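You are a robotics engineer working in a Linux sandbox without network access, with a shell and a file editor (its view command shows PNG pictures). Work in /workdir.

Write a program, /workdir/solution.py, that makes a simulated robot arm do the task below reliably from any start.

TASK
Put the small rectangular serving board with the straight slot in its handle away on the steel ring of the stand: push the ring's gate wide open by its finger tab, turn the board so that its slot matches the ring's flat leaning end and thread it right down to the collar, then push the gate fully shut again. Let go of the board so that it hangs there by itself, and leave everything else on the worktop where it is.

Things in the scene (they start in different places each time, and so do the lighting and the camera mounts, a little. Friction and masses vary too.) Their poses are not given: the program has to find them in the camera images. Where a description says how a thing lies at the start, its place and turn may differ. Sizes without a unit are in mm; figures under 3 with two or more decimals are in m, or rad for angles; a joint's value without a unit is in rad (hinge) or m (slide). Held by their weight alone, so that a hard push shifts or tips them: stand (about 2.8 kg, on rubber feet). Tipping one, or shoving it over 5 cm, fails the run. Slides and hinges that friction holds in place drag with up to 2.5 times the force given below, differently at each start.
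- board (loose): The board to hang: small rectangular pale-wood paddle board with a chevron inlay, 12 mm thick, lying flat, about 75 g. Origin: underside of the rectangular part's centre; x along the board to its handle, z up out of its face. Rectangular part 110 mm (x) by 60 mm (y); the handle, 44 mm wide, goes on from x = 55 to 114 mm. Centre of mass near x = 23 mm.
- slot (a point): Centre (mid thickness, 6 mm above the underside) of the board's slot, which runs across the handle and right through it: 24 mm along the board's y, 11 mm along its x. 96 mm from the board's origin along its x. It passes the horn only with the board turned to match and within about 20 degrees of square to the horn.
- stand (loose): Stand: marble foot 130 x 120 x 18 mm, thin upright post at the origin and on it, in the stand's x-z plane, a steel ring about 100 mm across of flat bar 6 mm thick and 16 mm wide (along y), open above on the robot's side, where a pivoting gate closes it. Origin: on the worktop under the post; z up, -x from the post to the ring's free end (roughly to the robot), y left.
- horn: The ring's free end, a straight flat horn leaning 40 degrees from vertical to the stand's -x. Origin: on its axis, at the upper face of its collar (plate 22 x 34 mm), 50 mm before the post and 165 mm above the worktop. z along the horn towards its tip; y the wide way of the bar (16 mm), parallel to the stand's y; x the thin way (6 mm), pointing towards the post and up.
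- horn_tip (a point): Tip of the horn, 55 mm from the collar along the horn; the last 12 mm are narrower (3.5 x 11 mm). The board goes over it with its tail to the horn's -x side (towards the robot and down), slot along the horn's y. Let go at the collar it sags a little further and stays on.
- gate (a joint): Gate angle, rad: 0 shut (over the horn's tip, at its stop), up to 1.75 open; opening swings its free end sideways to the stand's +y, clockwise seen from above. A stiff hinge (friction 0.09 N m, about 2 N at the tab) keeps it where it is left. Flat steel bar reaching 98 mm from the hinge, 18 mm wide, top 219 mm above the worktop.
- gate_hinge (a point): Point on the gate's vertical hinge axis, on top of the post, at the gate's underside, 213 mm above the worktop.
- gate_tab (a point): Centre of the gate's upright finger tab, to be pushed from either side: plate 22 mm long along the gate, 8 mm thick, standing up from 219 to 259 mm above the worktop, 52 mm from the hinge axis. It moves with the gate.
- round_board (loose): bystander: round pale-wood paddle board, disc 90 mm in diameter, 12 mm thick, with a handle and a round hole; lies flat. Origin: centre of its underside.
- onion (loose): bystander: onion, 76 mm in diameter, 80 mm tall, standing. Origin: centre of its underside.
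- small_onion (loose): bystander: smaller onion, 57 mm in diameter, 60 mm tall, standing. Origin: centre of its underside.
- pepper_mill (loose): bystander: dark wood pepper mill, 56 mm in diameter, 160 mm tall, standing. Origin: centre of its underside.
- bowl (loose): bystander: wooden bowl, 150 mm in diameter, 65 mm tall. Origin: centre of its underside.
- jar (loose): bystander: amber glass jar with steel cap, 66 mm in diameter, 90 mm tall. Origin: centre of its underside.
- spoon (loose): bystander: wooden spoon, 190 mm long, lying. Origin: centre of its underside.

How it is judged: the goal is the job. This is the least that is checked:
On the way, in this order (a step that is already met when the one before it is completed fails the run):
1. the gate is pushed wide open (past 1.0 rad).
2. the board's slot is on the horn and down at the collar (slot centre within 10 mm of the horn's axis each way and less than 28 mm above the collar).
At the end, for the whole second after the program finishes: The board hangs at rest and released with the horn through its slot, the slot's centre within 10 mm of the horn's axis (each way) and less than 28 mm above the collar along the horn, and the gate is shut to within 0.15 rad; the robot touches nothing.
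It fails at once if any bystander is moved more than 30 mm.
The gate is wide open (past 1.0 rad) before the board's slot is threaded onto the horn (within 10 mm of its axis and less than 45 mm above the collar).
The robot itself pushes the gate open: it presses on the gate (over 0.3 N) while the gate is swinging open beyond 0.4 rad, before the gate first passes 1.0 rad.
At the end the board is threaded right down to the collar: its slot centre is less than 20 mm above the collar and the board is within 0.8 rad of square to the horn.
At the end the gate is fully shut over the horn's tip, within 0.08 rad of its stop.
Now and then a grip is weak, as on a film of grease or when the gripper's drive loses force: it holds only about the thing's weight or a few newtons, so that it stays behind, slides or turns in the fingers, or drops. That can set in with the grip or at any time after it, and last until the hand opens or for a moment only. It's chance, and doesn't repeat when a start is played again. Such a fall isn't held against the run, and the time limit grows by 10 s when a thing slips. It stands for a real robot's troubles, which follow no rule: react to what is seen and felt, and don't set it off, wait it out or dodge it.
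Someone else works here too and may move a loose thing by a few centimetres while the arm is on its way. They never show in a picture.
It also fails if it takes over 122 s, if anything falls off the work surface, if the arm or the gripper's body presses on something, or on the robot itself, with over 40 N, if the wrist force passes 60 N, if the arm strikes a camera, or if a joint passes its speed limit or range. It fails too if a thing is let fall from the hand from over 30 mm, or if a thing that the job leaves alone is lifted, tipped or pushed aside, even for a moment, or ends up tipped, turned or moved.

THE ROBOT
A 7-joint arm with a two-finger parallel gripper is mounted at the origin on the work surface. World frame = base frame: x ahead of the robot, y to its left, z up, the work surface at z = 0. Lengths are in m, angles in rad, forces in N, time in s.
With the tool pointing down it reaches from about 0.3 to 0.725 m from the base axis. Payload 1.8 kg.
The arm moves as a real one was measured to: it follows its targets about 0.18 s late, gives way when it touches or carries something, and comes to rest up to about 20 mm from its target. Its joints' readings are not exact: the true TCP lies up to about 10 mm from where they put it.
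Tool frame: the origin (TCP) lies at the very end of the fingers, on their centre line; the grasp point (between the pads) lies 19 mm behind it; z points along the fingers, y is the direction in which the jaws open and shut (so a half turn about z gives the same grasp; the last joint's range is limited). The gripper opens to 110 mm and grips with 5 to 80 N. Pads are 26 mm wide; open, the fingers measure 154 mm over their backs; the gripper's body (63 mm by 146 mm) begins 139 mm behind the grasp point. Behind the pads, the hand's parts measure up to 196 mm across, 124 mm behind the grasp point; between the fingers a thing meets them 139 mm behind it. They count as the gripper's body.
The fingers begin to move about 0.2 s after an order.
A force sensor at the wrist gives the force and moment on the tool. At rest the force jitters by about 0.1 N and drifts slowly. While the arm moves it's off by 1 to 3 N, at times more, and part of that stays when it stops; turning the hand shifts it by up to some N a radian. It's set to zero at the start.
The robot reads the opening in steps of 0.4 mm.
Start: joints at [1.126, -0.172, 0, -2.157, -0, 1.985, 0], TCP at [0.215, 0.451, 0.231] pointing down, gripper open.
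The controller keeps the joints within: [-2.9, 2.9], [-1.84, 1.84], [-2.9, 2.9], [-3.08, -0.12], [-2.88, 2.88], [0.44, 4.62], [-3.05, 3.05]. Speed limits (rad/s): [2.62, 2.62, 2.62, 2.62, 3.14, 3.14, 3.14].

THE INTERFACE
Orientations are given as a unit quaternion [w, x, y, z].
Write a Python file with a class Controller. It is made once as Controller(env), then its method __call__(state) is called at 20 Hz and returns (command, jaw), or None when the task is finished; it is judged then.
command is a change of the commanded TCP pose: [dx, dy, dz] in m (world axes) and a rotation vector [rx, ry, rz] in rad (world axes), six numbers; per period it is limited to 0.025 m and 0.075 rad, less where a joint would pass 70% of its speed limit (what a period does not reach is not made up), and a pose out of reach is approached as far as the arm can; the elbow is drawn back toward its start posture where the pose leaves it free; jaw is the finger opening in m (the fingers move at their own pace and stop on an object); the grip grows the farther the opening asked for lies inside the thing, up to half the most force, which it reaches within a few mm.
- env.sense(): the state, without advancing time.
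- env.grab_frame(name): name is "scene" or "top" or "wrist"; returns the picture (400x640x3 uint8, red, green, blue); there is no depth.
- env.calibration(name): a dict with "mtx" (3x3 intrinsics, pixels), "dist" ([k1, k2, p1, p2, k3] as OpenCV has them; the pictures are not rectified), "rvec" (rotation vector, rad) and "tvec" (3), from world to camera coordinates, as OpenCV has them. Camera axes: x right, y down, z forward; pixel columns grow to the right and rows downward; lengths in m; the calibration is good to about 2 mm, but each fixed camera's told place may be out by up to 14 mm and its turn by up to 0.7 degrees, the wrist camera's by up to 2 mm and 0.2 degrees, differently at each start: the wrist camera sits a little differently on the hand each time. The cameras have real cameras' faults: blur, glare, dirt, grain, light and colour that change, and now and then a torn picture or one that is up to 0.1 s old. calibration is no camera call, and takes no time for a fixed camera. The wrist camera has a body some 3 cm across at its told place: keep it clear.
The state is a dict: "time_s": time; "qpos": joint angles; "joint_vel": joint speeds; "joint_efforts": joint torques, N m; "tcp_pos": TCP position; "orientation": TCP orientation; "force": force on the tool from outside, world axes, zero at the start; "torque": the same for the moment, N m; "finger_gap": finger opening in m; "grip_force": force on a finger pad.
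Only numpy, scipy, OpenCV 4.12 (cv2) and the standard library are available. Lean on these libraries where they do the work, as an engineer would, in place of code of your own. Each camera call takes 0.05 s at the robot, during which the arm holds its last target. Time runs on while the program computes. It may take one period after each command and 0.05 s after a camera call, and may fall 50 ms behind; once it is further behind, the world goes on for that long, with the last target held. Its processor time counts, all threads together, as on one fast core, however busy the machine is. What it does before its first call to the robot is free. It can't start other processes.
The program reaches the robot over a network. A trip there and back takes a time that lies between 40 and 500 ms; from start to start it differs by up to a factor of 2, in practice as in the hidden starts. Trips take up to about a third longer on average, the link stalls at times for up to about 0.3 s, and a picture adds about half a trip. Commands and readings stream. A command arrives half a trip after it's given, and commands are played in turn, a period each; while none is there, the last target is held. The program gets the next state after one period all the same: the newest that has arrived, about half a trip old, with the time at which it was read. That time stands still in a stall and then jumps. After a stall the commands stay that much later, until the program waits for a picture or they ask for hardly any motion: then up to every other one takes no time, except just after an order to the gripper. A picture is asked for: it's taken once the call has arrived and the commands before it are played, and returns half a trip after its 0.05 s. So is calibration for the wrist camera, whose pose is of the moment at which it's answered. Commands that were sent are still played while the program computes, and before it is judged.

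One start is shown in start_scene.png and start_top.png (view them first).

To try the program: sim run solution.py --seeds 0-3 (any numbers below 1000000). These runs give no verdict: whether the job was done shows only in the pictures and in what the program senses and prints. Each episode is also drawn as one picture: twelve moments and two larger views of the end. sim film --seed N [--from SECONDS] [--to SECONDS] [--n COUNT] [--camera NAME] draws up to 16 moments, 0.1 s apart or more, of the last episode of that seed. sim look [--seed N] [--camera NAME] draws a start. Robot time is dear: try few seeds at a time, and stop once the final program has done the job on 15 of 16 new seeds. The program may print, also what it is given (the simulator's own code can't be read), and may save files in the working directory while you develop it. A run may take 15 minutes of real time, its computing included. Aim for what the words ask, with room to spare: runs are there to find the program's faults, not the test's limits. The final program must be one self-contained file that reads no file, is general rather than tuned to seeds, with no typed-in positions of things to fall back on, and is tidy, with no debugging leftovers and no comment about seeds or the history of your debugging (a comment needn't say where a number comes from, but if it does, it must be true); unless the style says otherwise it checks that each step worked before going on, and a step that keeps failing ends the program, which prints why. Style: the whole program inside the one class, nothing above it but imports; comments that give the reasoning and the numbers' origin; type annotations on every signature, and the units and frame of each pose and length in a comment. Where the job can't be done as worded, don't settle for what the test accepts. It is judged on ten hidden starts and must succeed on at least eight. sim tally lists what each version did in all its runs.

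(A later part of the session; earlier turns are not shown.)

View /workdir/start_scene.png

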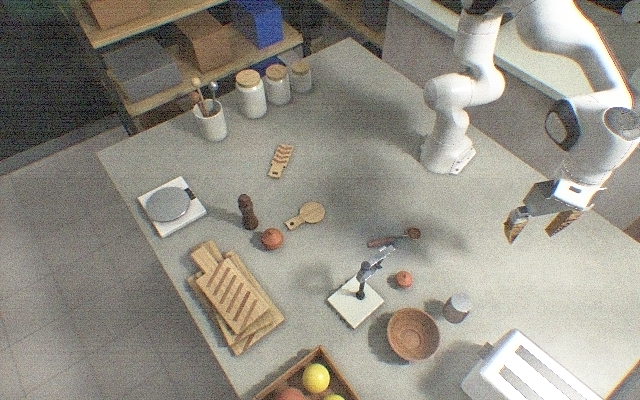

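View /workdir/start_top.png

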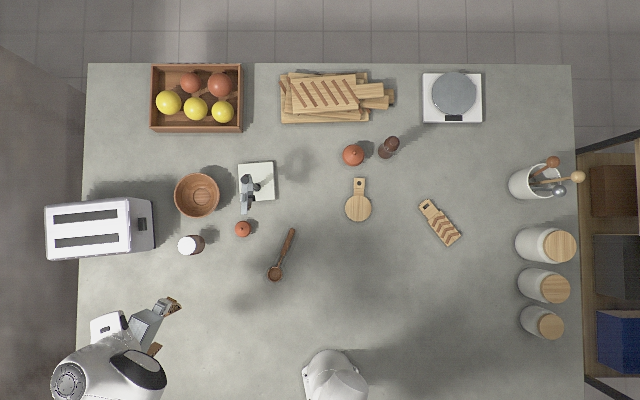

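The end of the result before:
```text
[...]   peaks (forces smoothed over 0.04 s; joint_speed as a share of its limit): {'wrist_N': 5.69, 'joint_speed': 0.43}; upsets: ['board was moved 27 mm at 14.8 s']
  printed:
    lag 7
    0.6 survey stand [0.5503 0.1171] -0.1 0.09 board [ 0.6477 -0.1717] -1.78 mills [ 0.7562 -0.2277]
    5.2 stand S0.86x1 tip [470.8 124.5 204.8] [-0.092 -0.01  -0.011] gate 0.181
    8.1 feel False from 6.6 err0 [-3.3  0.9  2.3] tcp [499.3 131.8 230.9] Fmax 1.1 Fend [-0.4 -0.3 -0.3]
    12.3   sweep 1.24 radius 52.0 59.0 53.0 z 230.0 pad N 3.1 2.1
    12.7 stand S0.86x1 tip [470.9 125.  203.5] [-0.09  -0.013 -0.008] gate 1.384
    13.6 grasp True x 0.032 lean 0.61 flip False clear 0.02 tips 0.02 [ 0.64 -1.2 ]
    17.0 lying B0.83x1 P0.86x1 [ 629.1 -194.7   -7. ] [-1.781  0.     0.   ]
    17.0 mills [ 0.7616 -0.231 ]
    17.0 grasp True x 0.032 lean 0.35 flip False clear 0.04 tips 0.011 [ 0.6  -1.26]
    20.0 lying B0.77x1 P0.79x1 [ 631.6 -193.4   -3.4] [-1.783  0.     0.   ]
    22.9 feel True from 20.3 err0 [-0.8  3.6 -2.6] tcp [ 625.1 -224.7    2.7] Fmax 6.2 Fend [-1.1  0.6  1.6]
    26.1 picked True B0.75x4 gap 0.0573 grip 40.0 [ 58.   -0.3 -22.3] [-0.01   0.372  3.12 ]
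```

```bash
cd /workdir && cut -c1-230 lasti.txt
```

View /workdir/pics/film_33_11.png

View /workdir/pics/film_33_13.png

```text
seed 11: ran (106.62 s, 3.23 s of it while the program computed)
  peaks (forces smoothed over 0.04 s; joint_speed as a share of its limit): {'wrist_N': 9.02, 'joint_speed': 0.63}
  printed:
    lag 8
    0.7 survey stand [0.5651 0.1858] -0.28 0.06 board [ 0.5801 -0.0246] -1.27 mills [ 0.8216 -0.1051]
    4.4 stand S0.88x1 tip [505.3 200.9 205.9] [-0.283 -0.012 -0.007] gate 0.048
    7.9 feel False from 6.3 err0 [-1.1  1.2 -0.7] tcp [534.4 195.3 230.5] Fmax 1.0 Fend [ 0.7 -0.1 -0.5]
    12.3   sweep 1.37 radius 52.0 58.0 56.0 z 231.0 pad N 4.6 4.2
    12.7 stand S0.83x1 tip [505.1 202.1 203.7] [-0.283 -0.013 -0.004] gate 1.383
    13.6 grasp True x 0.018 lean 0.35 flip False clear 0.111 tips 0.027 [ 0.58 -1.02]
    16.5 lying B0.87x1 P0.85x1 [595.4 -35.   -3.2] [-1.272  0.     0.   ]
    16.5 mills [ 0.8434 -0.1123]
    16.5 grasp True x 0.003 lean 0.35 flip False clear 0.122 tips 0.012 [ 0.56 -1.04]
    20.0 lying B0.84x1 P0.85x1 [595.  -32.7  -2.9] [-1.267  0.     0.   ]
    22.8 feel True from 20.3 err0 [-0.3  2.1 -2.6] tcp [596.5 -35.5   1.5] Fmax 5.4 Fend [-1.4  0.5  3.1]
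    26.1 picked True B0.82x4 gap 0.0573 grip 40.0 [ 85.5   0.9 -33.4] [-0.004  0.369 -3.133]
    30.9 stand S0.81x1 B0.81x4 tip [505.2 208.1 209.5] [-0.273 -0.005 -0.001] gate 1.389 slot [ 10.2  -5.6 121.1] inhand [ 85.7   0.8 -35.7] [-0.004  0.372 -3.138]
    32.7 stand S0.84x1 B0.81x4 tip [504.7 207.7 208. ] [-0.275 -0.005 -0.003] gate 1.387 slot [  2.2   0.7 104.7] inhand [ 85.6   0.9 -36.8] [-0.003  0.379 -3.138]
    35.2 INJECT tip [0.4211 0.2313 0.1657]
    Setback at 36 s: the board has slipped out of the fingers.
    38.9 hangs False B0.22x10 [-133.4    1.5  -96.7] [0.007 0.703 0.007]
    38.9 grasp False x 0.038 lean 0.0 flip False clear 0.013 tips 0.008 [ 0.4  -0.96]
    42.3 lying B0.92x1 P0.92x1 [415.3 217.8   0.2] [-0.537  0.     0.   ]
    42.3 mills [ 0.8434 -0.1123]
    42.3 grasp False x -0.04 lean -0.2 flip False clear 0.07 tips 0.01 [ 0.33 -1.24]
    47.0 lying B0.87x1 P0.91x1 [413.4 225.1  -1.5] [-0.533  0.     0.   ]
    50.4 feel True from 47.3 err0 [-0.3  6.6 -4.7] tcp [380.7 246.5   1.9] Fmax 9.1 Fend [-1.7 -0.7  4. ]
    53.8 picked False B0.89x4 gap 0.0573 grip 40.0 [132.2   2.7  26.1] [ 0.011 -0.198 -3.132]
    60.0 feel True from 57.7 err0 [-1.2  2.6 -3.7] tcp [273.9 304.3   5.8] Fmax 8.6 Fend [0.5 0.4 3. ]
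    62.3 put down [0.3109 0.3165 0.    ] 0.3494629498965669
    62.3 grasp True x 0.018 lean 0.35 flip False clear 0.087 tips 0.055 [ 0.49 -0.34]
    65.8 lying B0.81x1 P0.82x1 [315.  308.5  -1.1] [0.314 0.    0.   ]
    68.9 feel True from 66.2 err0 [  0.5 -10.7  -8. ] tcp [332.2 314.6   2.1] Fmax 5.3 Fend [-0.7 -0.7  3.9]
    72.3 picked True B0.76x4 gap 0.0573 grip 40.0 [ 70.9   1.  -28.5] [-0.003  0.363  3.13 ]
    75.7 stand S0.85x1 B0.82x4 tip [505.8 206.6 207.7] [-0.276 -0.004 -0.003] gate 1.39 slot [ 16.5  -2.8 126.2] inhand [ 71.    0.6 -28.9] [-0.006  0.363  3.131]
    77.7 stand S0.82x1 B0.84x4 tip [505.  207.7 208.2] [-0.277 -0.004 -0.002] gate 1.385 slot [  0.2   1.2 102. ] inhand [ 70.8   1.1 -30.7] [-0.002  0.374  3.132]
    84.6   path [-1.2 -1.1 80.2] [ 0.4  0.3 69.4] [ 0.1  0.2 61.1] [ 0.1  0.1 49.2] [ 0.1  0.1 30.3] Fside 1.0
    84.6 feel True from 78.0 err0 [-0.7 -0.8  0.2] tcp [482.4 216.4 118.7] Fmax 4.2 Fend [-2.6  0.7  2.6]
    85.1 stand S0.74x1 B0.79x4 tip [504.5 208.8 206.3] [-0.278 -0.002 -0.007] gate 1.386 slot [1.9 1.  8.6] inhand [ 69.    1.  -32.7] [-0.001  0.422  3.134]
    87.9 hangs True S0.76x1 B0.82x10 [-2.   1.2  9.4] [ 0.023 -0.407 -0.01 ]
    92.2 stand S0.85x1 tip [505.7 201.9 204.8] [-0.284 -0.012 -0.002] gate 1.387
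    94.9 feel False from 93.3 err0 [ 0.4 -0.4 -2.4] tcp [592.7 233.1 225.3] Fmax 1.0 Fend [-0.2  0.  -0.3]
    99.2   sweep -1.31 radius 50.0 55.0 55.0 z 228.0 pad N 3.8 3.4
    99.6 stand S0.89x1 tip [503.6 200.9 204.6] [-0.28  -0.013 -0.007] gate 0.108
    100.9   sweep -0.14 radius 52.0 53.0 53.0 z 231.0 pad N 3.4 3.3
    101.3 stand S0.92x1 tip [503.5 201.1 203.6] [-0.281 -0.015 -0.008] gate 0.009
    104.6 stand S0.87x1 tip [505.5 203.2 206.6] [-0.282 -0.013 -0.003] gate 0.007
    105.0 hangs True S0.87x1 B0.76x10 [-2.   1.8  9.5] [ 0.022 -0.406 -0.007]
    Done: the board hangs at the collar and the gate is shut.
    saved 565_580 maxq7 2.14 q4 -2.91 -1.46
seed 13: ran (109.05 s, 3.29 s of it while the program computed)
  peaks (forces smoothed over 0.04 s; joint_speed as a share of its limit): {'wrist_N': 9.51, 'joint_speed': 0.7}; upsets: ['board was moved 32 mm at 17.8 s']
  printed:
    lag 9
    0.9 survey stand [0.6706 0.2304] -0.14 0.07 board [ 0.6047 -0.2411] 1.13 mills [ 0.7237 -0.1851]
    5.5 stand S0.88x1 tip [580.7 221.8 206.4] [-0.144 -0.015 -0.012] gate 0.052
    9.5 feel False from 7.9 err0 [4.6 2.6 0.6] tcp [612.7 221.4 234.5] Fmax 1.1 Fend [-0.2  0.1 -0.2]
    13.9   sweep 1.37 radius 50.0 59.0 50.0 z 229.0 pad N 3.7 2.8
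    14.5 stand S0.85x1 tip [577.4 223.2 207.6] [-0.142 -0.016 -0.012] gate 1.44
    15.3 grasp True x -0.015 lean 0.17 flip False clear 0.032 tips 0.093 [0.57 1.47]
    19.7 lying B0.87x1 P0.88x1 [ 577.  -289.4    1.7] [1.139 0.    0.   ]
    19.7 mills [ 0.7154 -0.2044]
    19.7 grasp True x 0.003 lean 0.17 flip False clear 0.048 tips 0.094 [0.56 1.51]
    22.2 lying B0.82x1 P0.84x1 [ 576.7 -286.     0.4] [1.146 0.    0.   ]
    25.7 feel True from 22.5 err0 [-1.3  3.9 -6.9] tcp [ 577.5 -282.4    1.5] Fmax 7.5 Fend [-2.1  1.6  7. ]
    29.3 picked True B0.82x4 gap 0.0577 grip 40.0 [ 92.3   0.3 -22.1] [-0.014  0.182  3.132]
    32.2 INJECT far [0.4962 0.126  0.1822]
    Setback at 33 s: the board has slipped out of the fingers.
    36.1 hangs False B0.25x10 [ -69.8 -404.6 -157.7] [1.358 0.166 0.698]
    36.1 grasp False x 0.038 lean -0.4 flip False clear 0.061 tips 0.009 [ 0.34 -0.34]
    39.0 lying B0.91x1 P0.91x1 [470.6 212.2   0.5] [0.143 0.    0.   ]
    39.0 mills [ 0.7259 -0.2009]
    39.0 grasp False x 0.078 lean -0.4 flip False clear 0.026 tips 0.024 [ 0.38 -0.32]
    42.9 lying B0.87x1 P0.91x1 [466.5 214.2   0.9] [0.149 0.    0.   ]
    46.2 feel True from 43.2 err0 [-4.8  3.4 -3.8] tcp [544.9 225.9   5. ] Fmax 10.0 Fend [-2.2 -1.2  2.9]
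    49.8 picked False B0.60x23 gap 0.0412 grip 40.0 [13.   1.   4.6] [-0.017 -0.495  3.138]
    56.5 feel True from 54.0 err0 [-6.  -0.   8.7] tcp [574.3  78.7   8.3] Fmax 10.5 Fend [-1.  -1.2  2.5]
    59.4 put down [0.4932 0.0641 0.    ] 0.16281160706892295
    59.4 grasp True x 0.018 lean 0.35 flip False clear 0.046 tips 0.036 [0.55 0.03]
    63.8 lying B0.82x1 P0.82x1 [496.5  59.1  -1.2] [0.154 0.    0.   ]
    68.2 feel True from 64.1 err0 [ 7.1 -5.  -7. ] tcp [514.5  62.1   1.5] Fmax 7.8 Fend [-0.5 -0.1  7.8]
    71.9 picked True B0.78x4 gap 0.0573 grip 40.0 [ 71.3   1.3 -30.3] [-0.006  0.366  3.131]
    75.8 stand S0.81x1 B0.77x4 tip [579.5 229.5 209.7] [-0.138 -0.007 -0.006] gate 1.434 slot [ 14.6  -6.1 128.4] inhand [ 70.9   1.5 -30.2] [-0.008  0.366  3.11 ]
    77.7 stand S0.83x1 B0.79x4 tip [579.7 228.1 210. ] [-0.133 -0.006 -0.006] gate 1.439 slot [ -1.7   2.  101.4] inhand [ 71.    1.5 -31.3] [-0.01   0.371  3.103]
    85.1   path [-1.9 -1.3 80.2] [ 1.   0.8 70. ] [ 0.7  0.2 61.5] [-0.5 -0.1 49.2] [ 0.2  0.1 30.1] Fside 0.8
    85.1 feel True from 78.0 err0 [ 1.  -2.2  1.2] tcp [556.2 233.1 118. ] Fmax 5.4 Fend [-2.8 -0.4  3.3]
    85.8 stand S0.74x1 B0.78x4 tip [577.7 228.7 209.4] [-0.135 -0.006 -0.006] gate 1.439 slot [1.5 2.8 7.8] inhand [ 69.1   1.7 -34.4] [-0.006  0.429  3.109]
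    88.7 hangs True S0.79x1 B0.80x10 [-2.   2.9  9.6] [ 0.012 -0.372  0.002]
    93.7 stand S0.83x1 tip [578.6 221.9 207.9] [-0.144 -0.012 -0.008] gate 1.433
    96.9 feel False from 95.3 err0 [ 1.2  1.2 -2. ] tcp [660.4 264.4 234.2] Fmax 0.8 Fend [ 0.  -0.6 -0.2]
    101.3   sweep -1.35 radius 49.0 58.0 50.0 z 229.0 pad N 3.5 3.0
    101.8 stand S0.79x1 tip [578.7 222.4 206.1] [-0.142 -0.015 -0.009] gate 0.06
    103.0   sweep -0.09 radius 49.0 50.0 49.0 z 235.0 pad N 3.9 3.6
    103.5 stand S0.84x1 tip [578.6 222.2 205.9] [-0.14  -0.016 -0.01 ] gate 0.018
    106.8 stand S0.81x1 tip [581.3 223.2 207.5] [-0.142 -0.016 -0.006] gate 0.008
    107.3 hangs True S0.86x1 B0.74x10 [-2.   3.7  9.2] [ 0.015 -0.388 -0.02 ]
    Done: the board hangs at the collar and the gate is shut.
    saved 671_605 maxq7 2.03 q4 -2.7 -1.41
seed 11 drawn, picture: /workdir/pics/film_33_11.png
seed 13 drawn, picture: /workdir/pics/film_33_13.png
2 run
```

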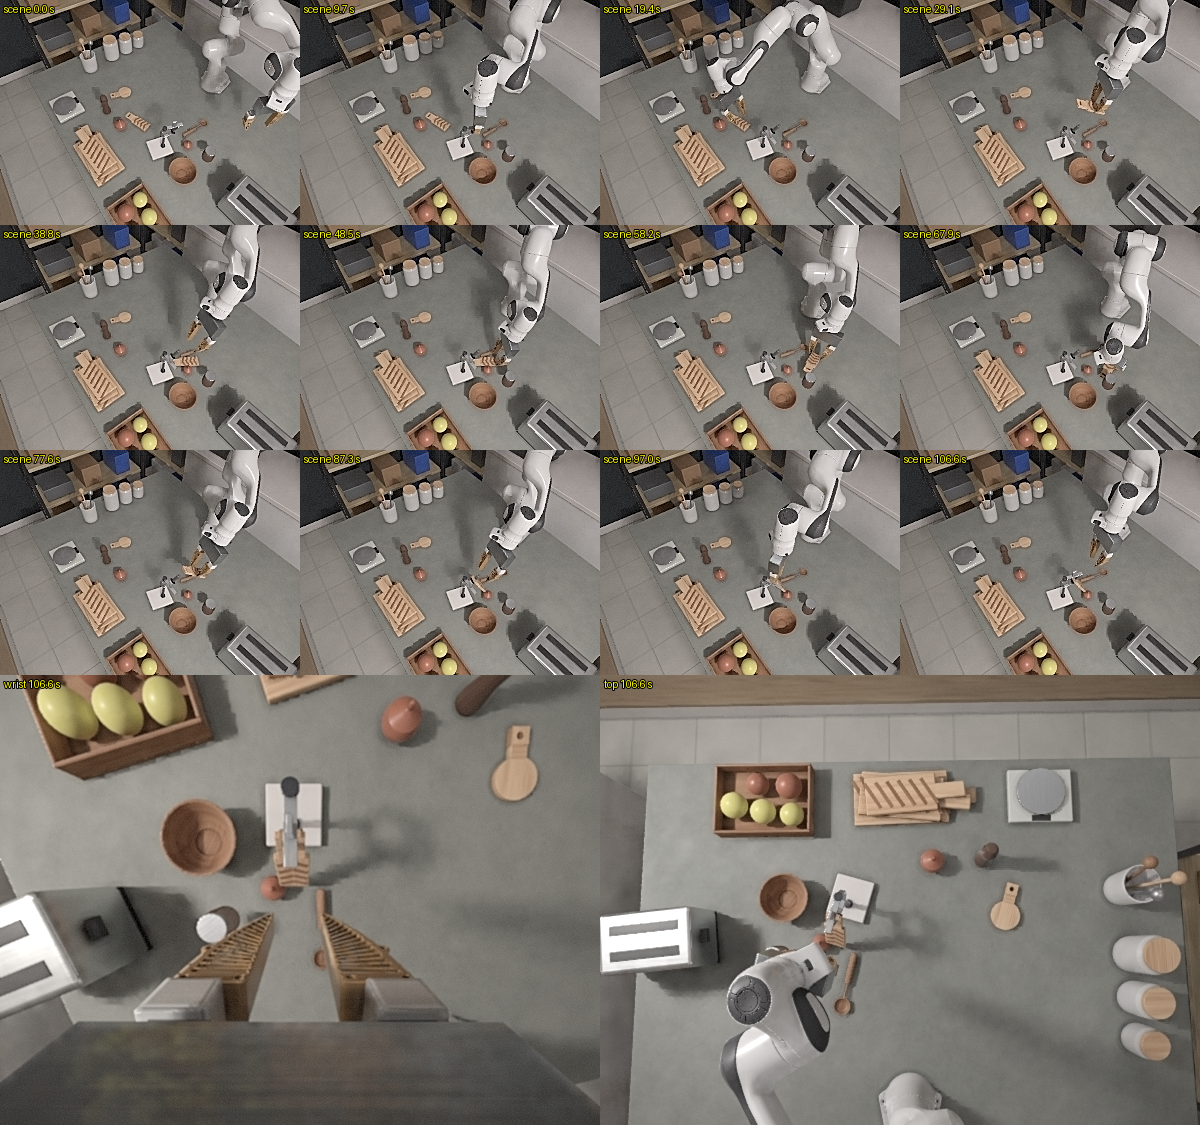

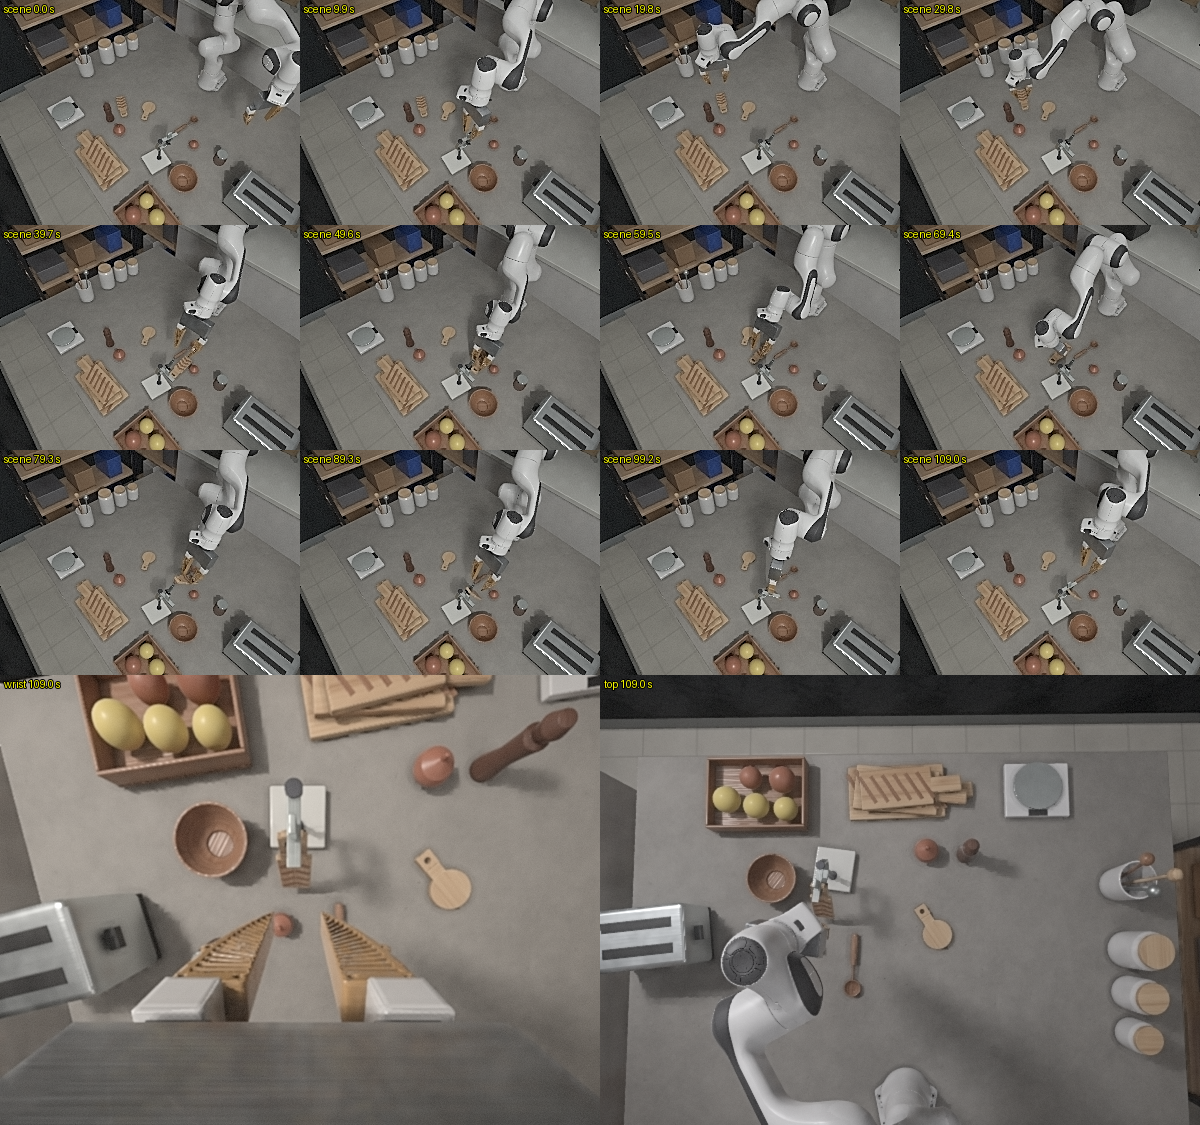

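```bash
cd /workdir && sim film --seed 11 --from 35 --to 38 --n 12 --camera wrist; sim film --seed 13 --from 32 --to 35.5 --n 12 --camera wrist; sim film --seed 11 --from 0 --to 106 --n 4 --camera top;  sim film --seed 13 --from 0 --to 108 --n 4 --camera top
```

```text
picture: /workdir/pics/part_2_11.png
picture: /workdir/pics/part_3_13.png
picture: /workdir/pics/part_4_11.png
picture: /workdir/pics/part_5_13.png
```

View /workdir/pics/part_2_11.png

View /workdir/pics/part_3_13.png

View /workdir/pics/part_4_11.png

View /workdir/pics/part_5_13.png

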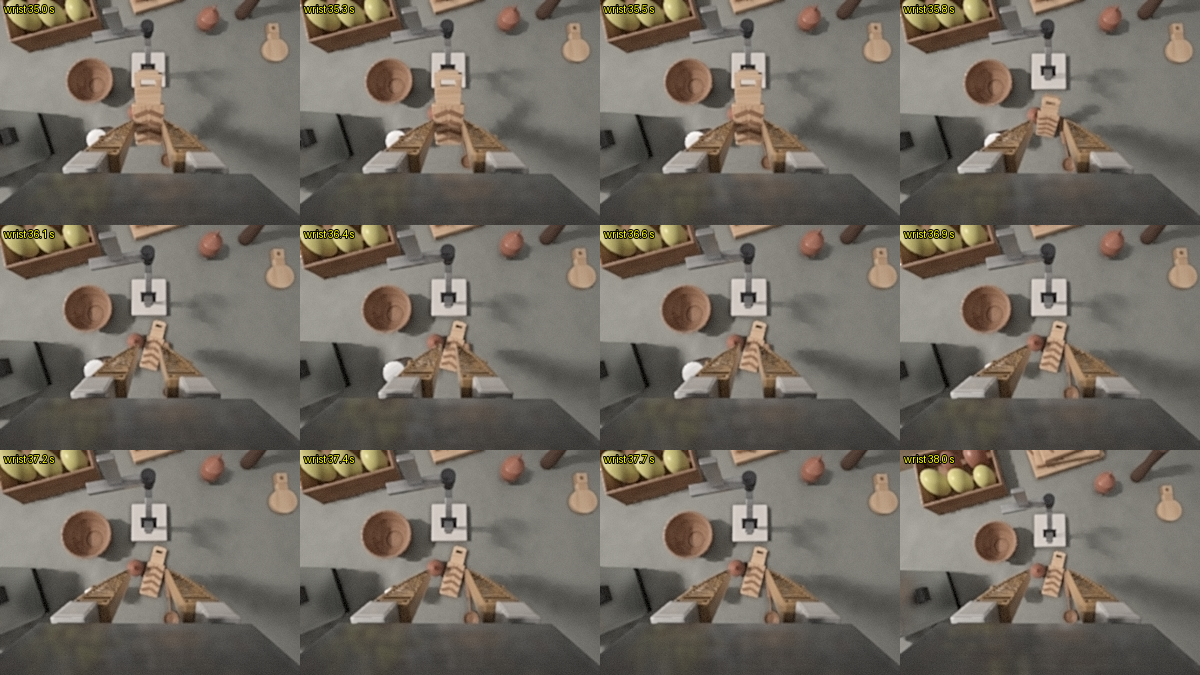

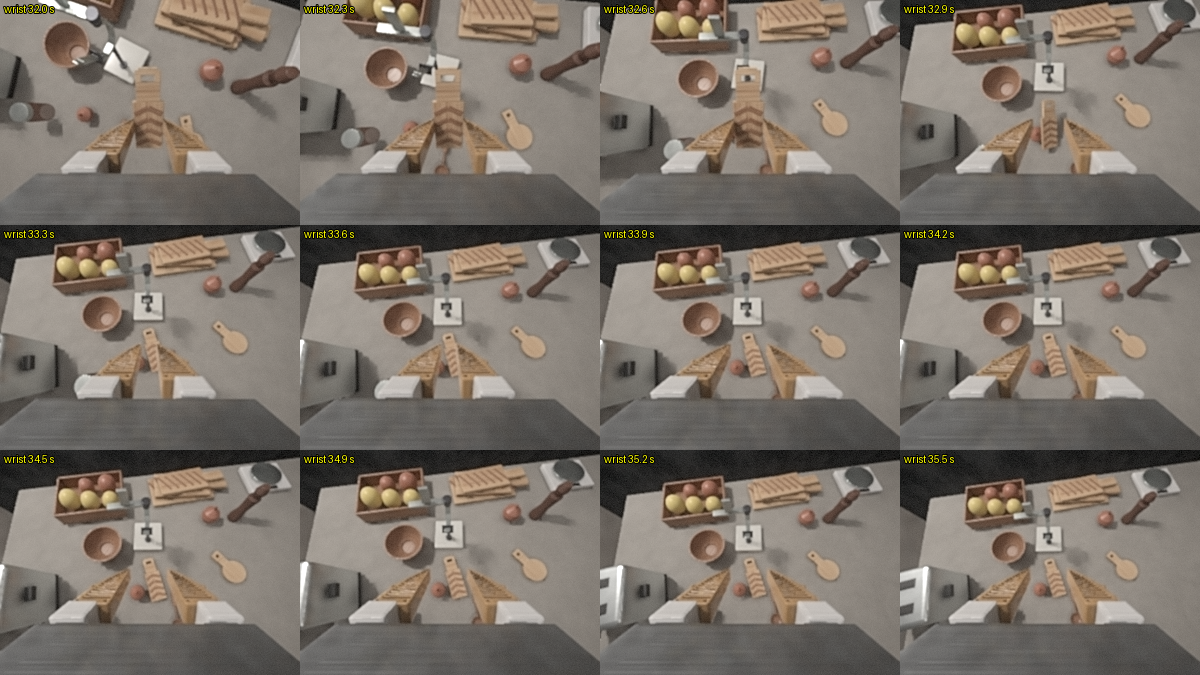

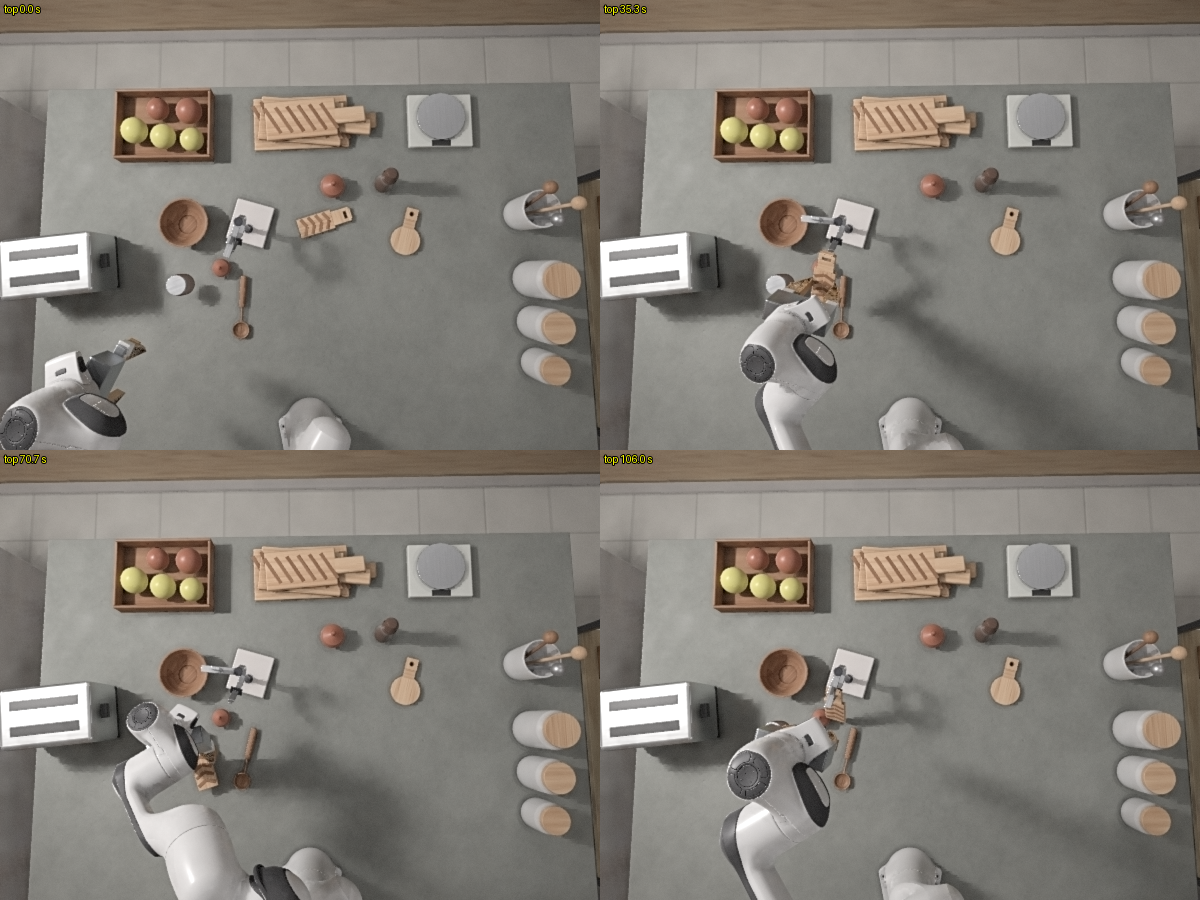

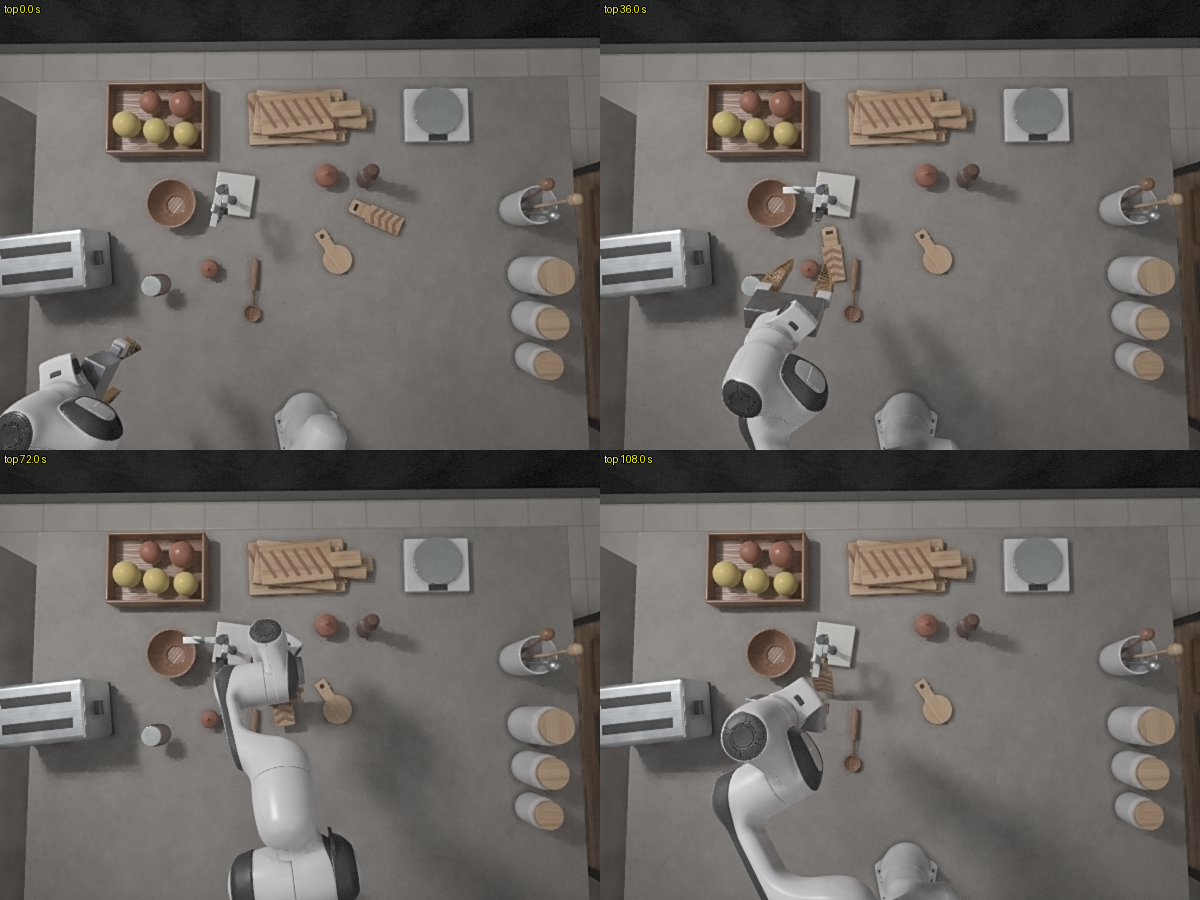

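```bash
cd /workdir && sim film --seed 11 --from 35.4 --to 37.8 --n 4 --camera top; sim film --seed 11 --from 42 --to 57 --n 4 --camera top
```

```text
picture: /workdir/pics/part_6_11.png
picture: /workdir/pics/part_7_11.png
```

View /workdir/pics/part_6_11.png

View /workdir/pics/part_7_11.png

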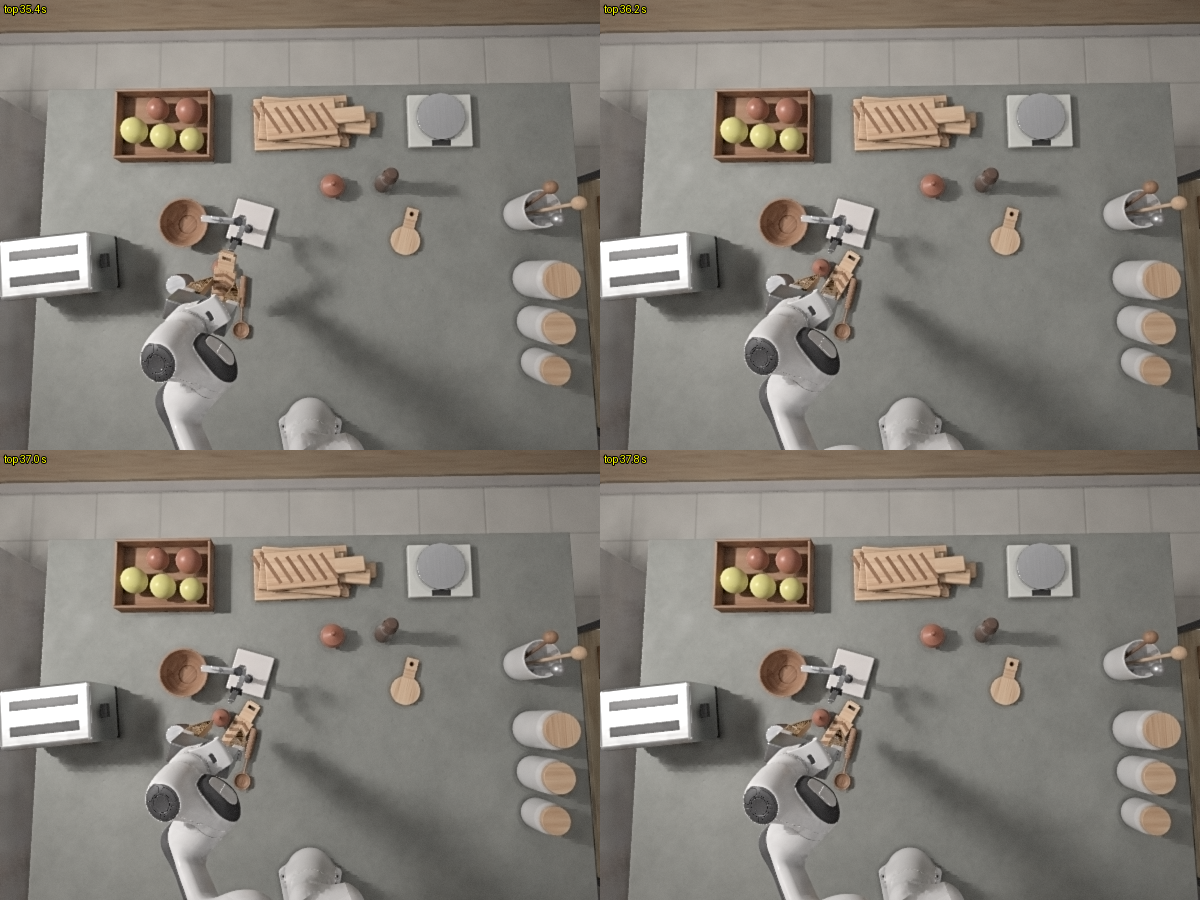

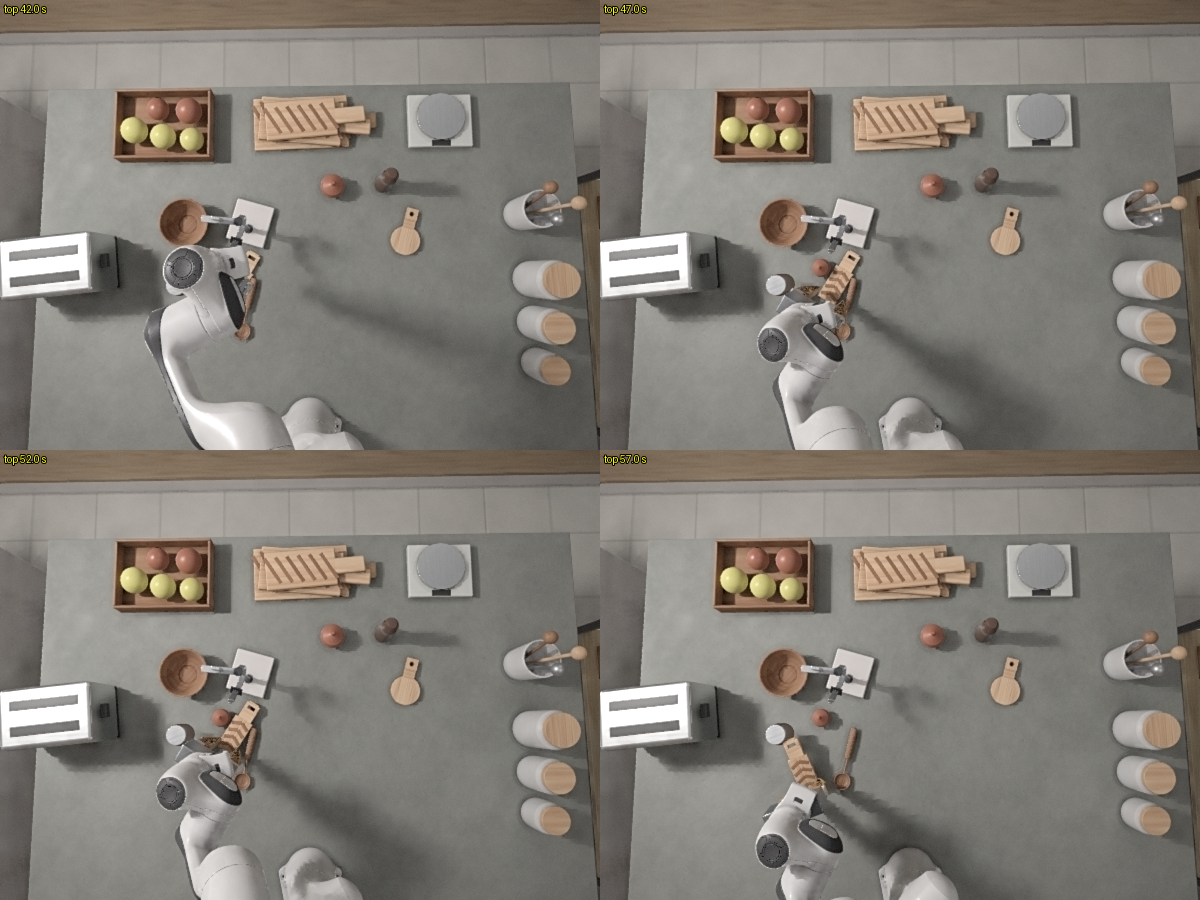

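```bash
cd /workdir && sim film --seed 213 --from 41 --to 60 --n 16 --camera wrist; sim film --seed 211 --from 25 --to 50 --n 12 --camera wrist
```

```text
picture: /workdir/pics/part_8_213.png
picture: /workdir/pics/part_9_211.png
```

View /workdir/pics/part_8_213.png

View /workdir/pics/part_9_211.png

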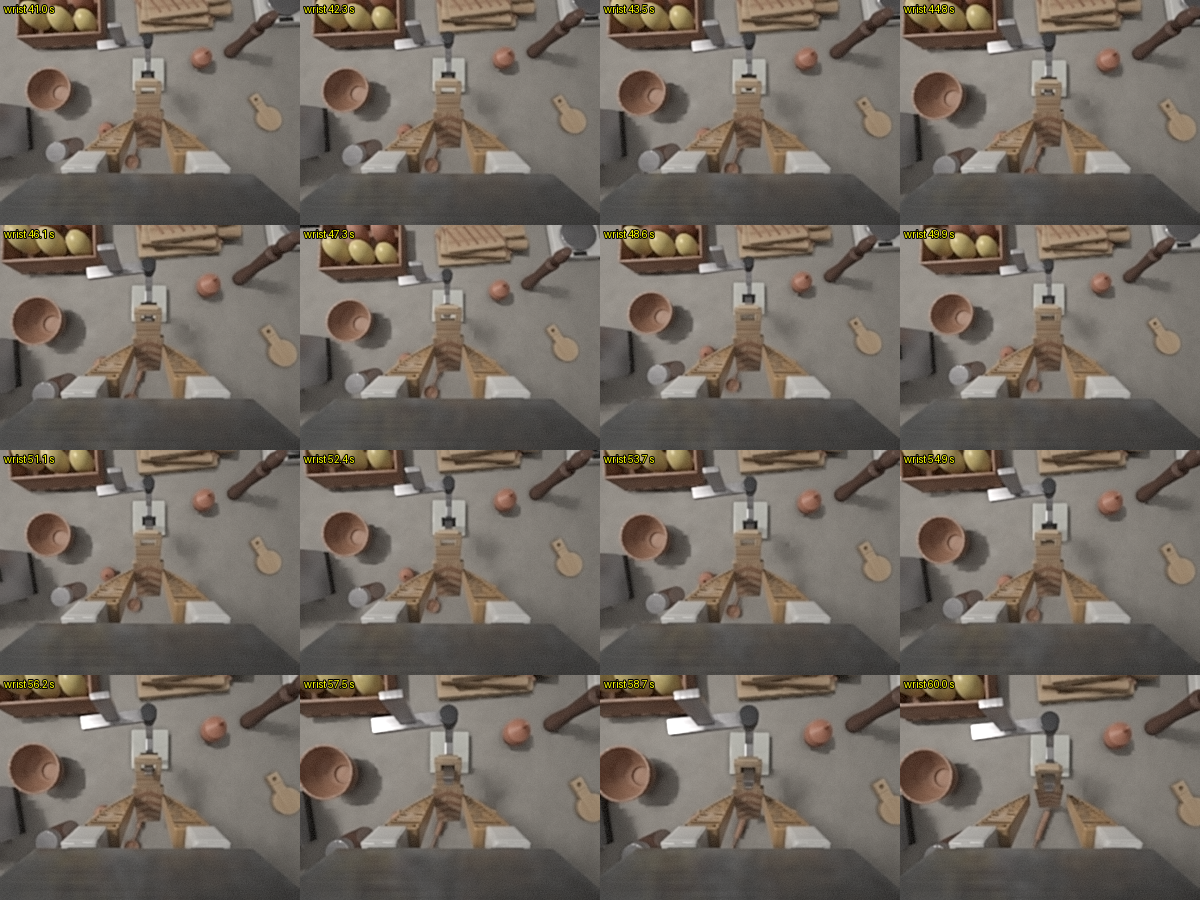

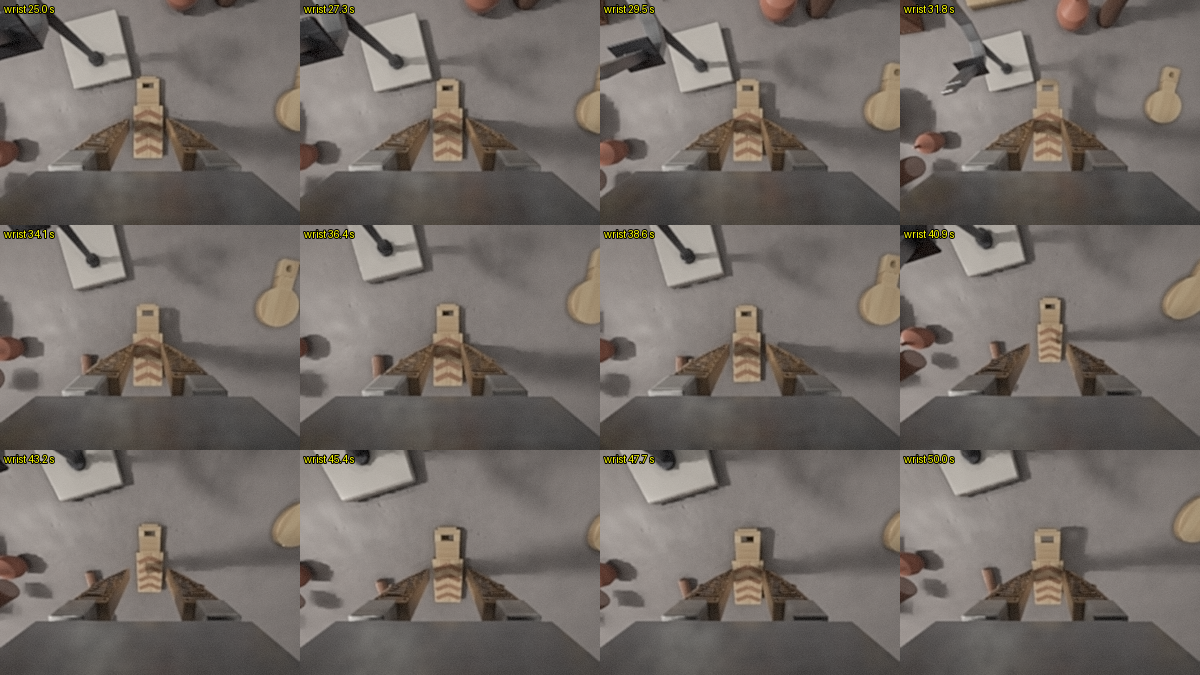

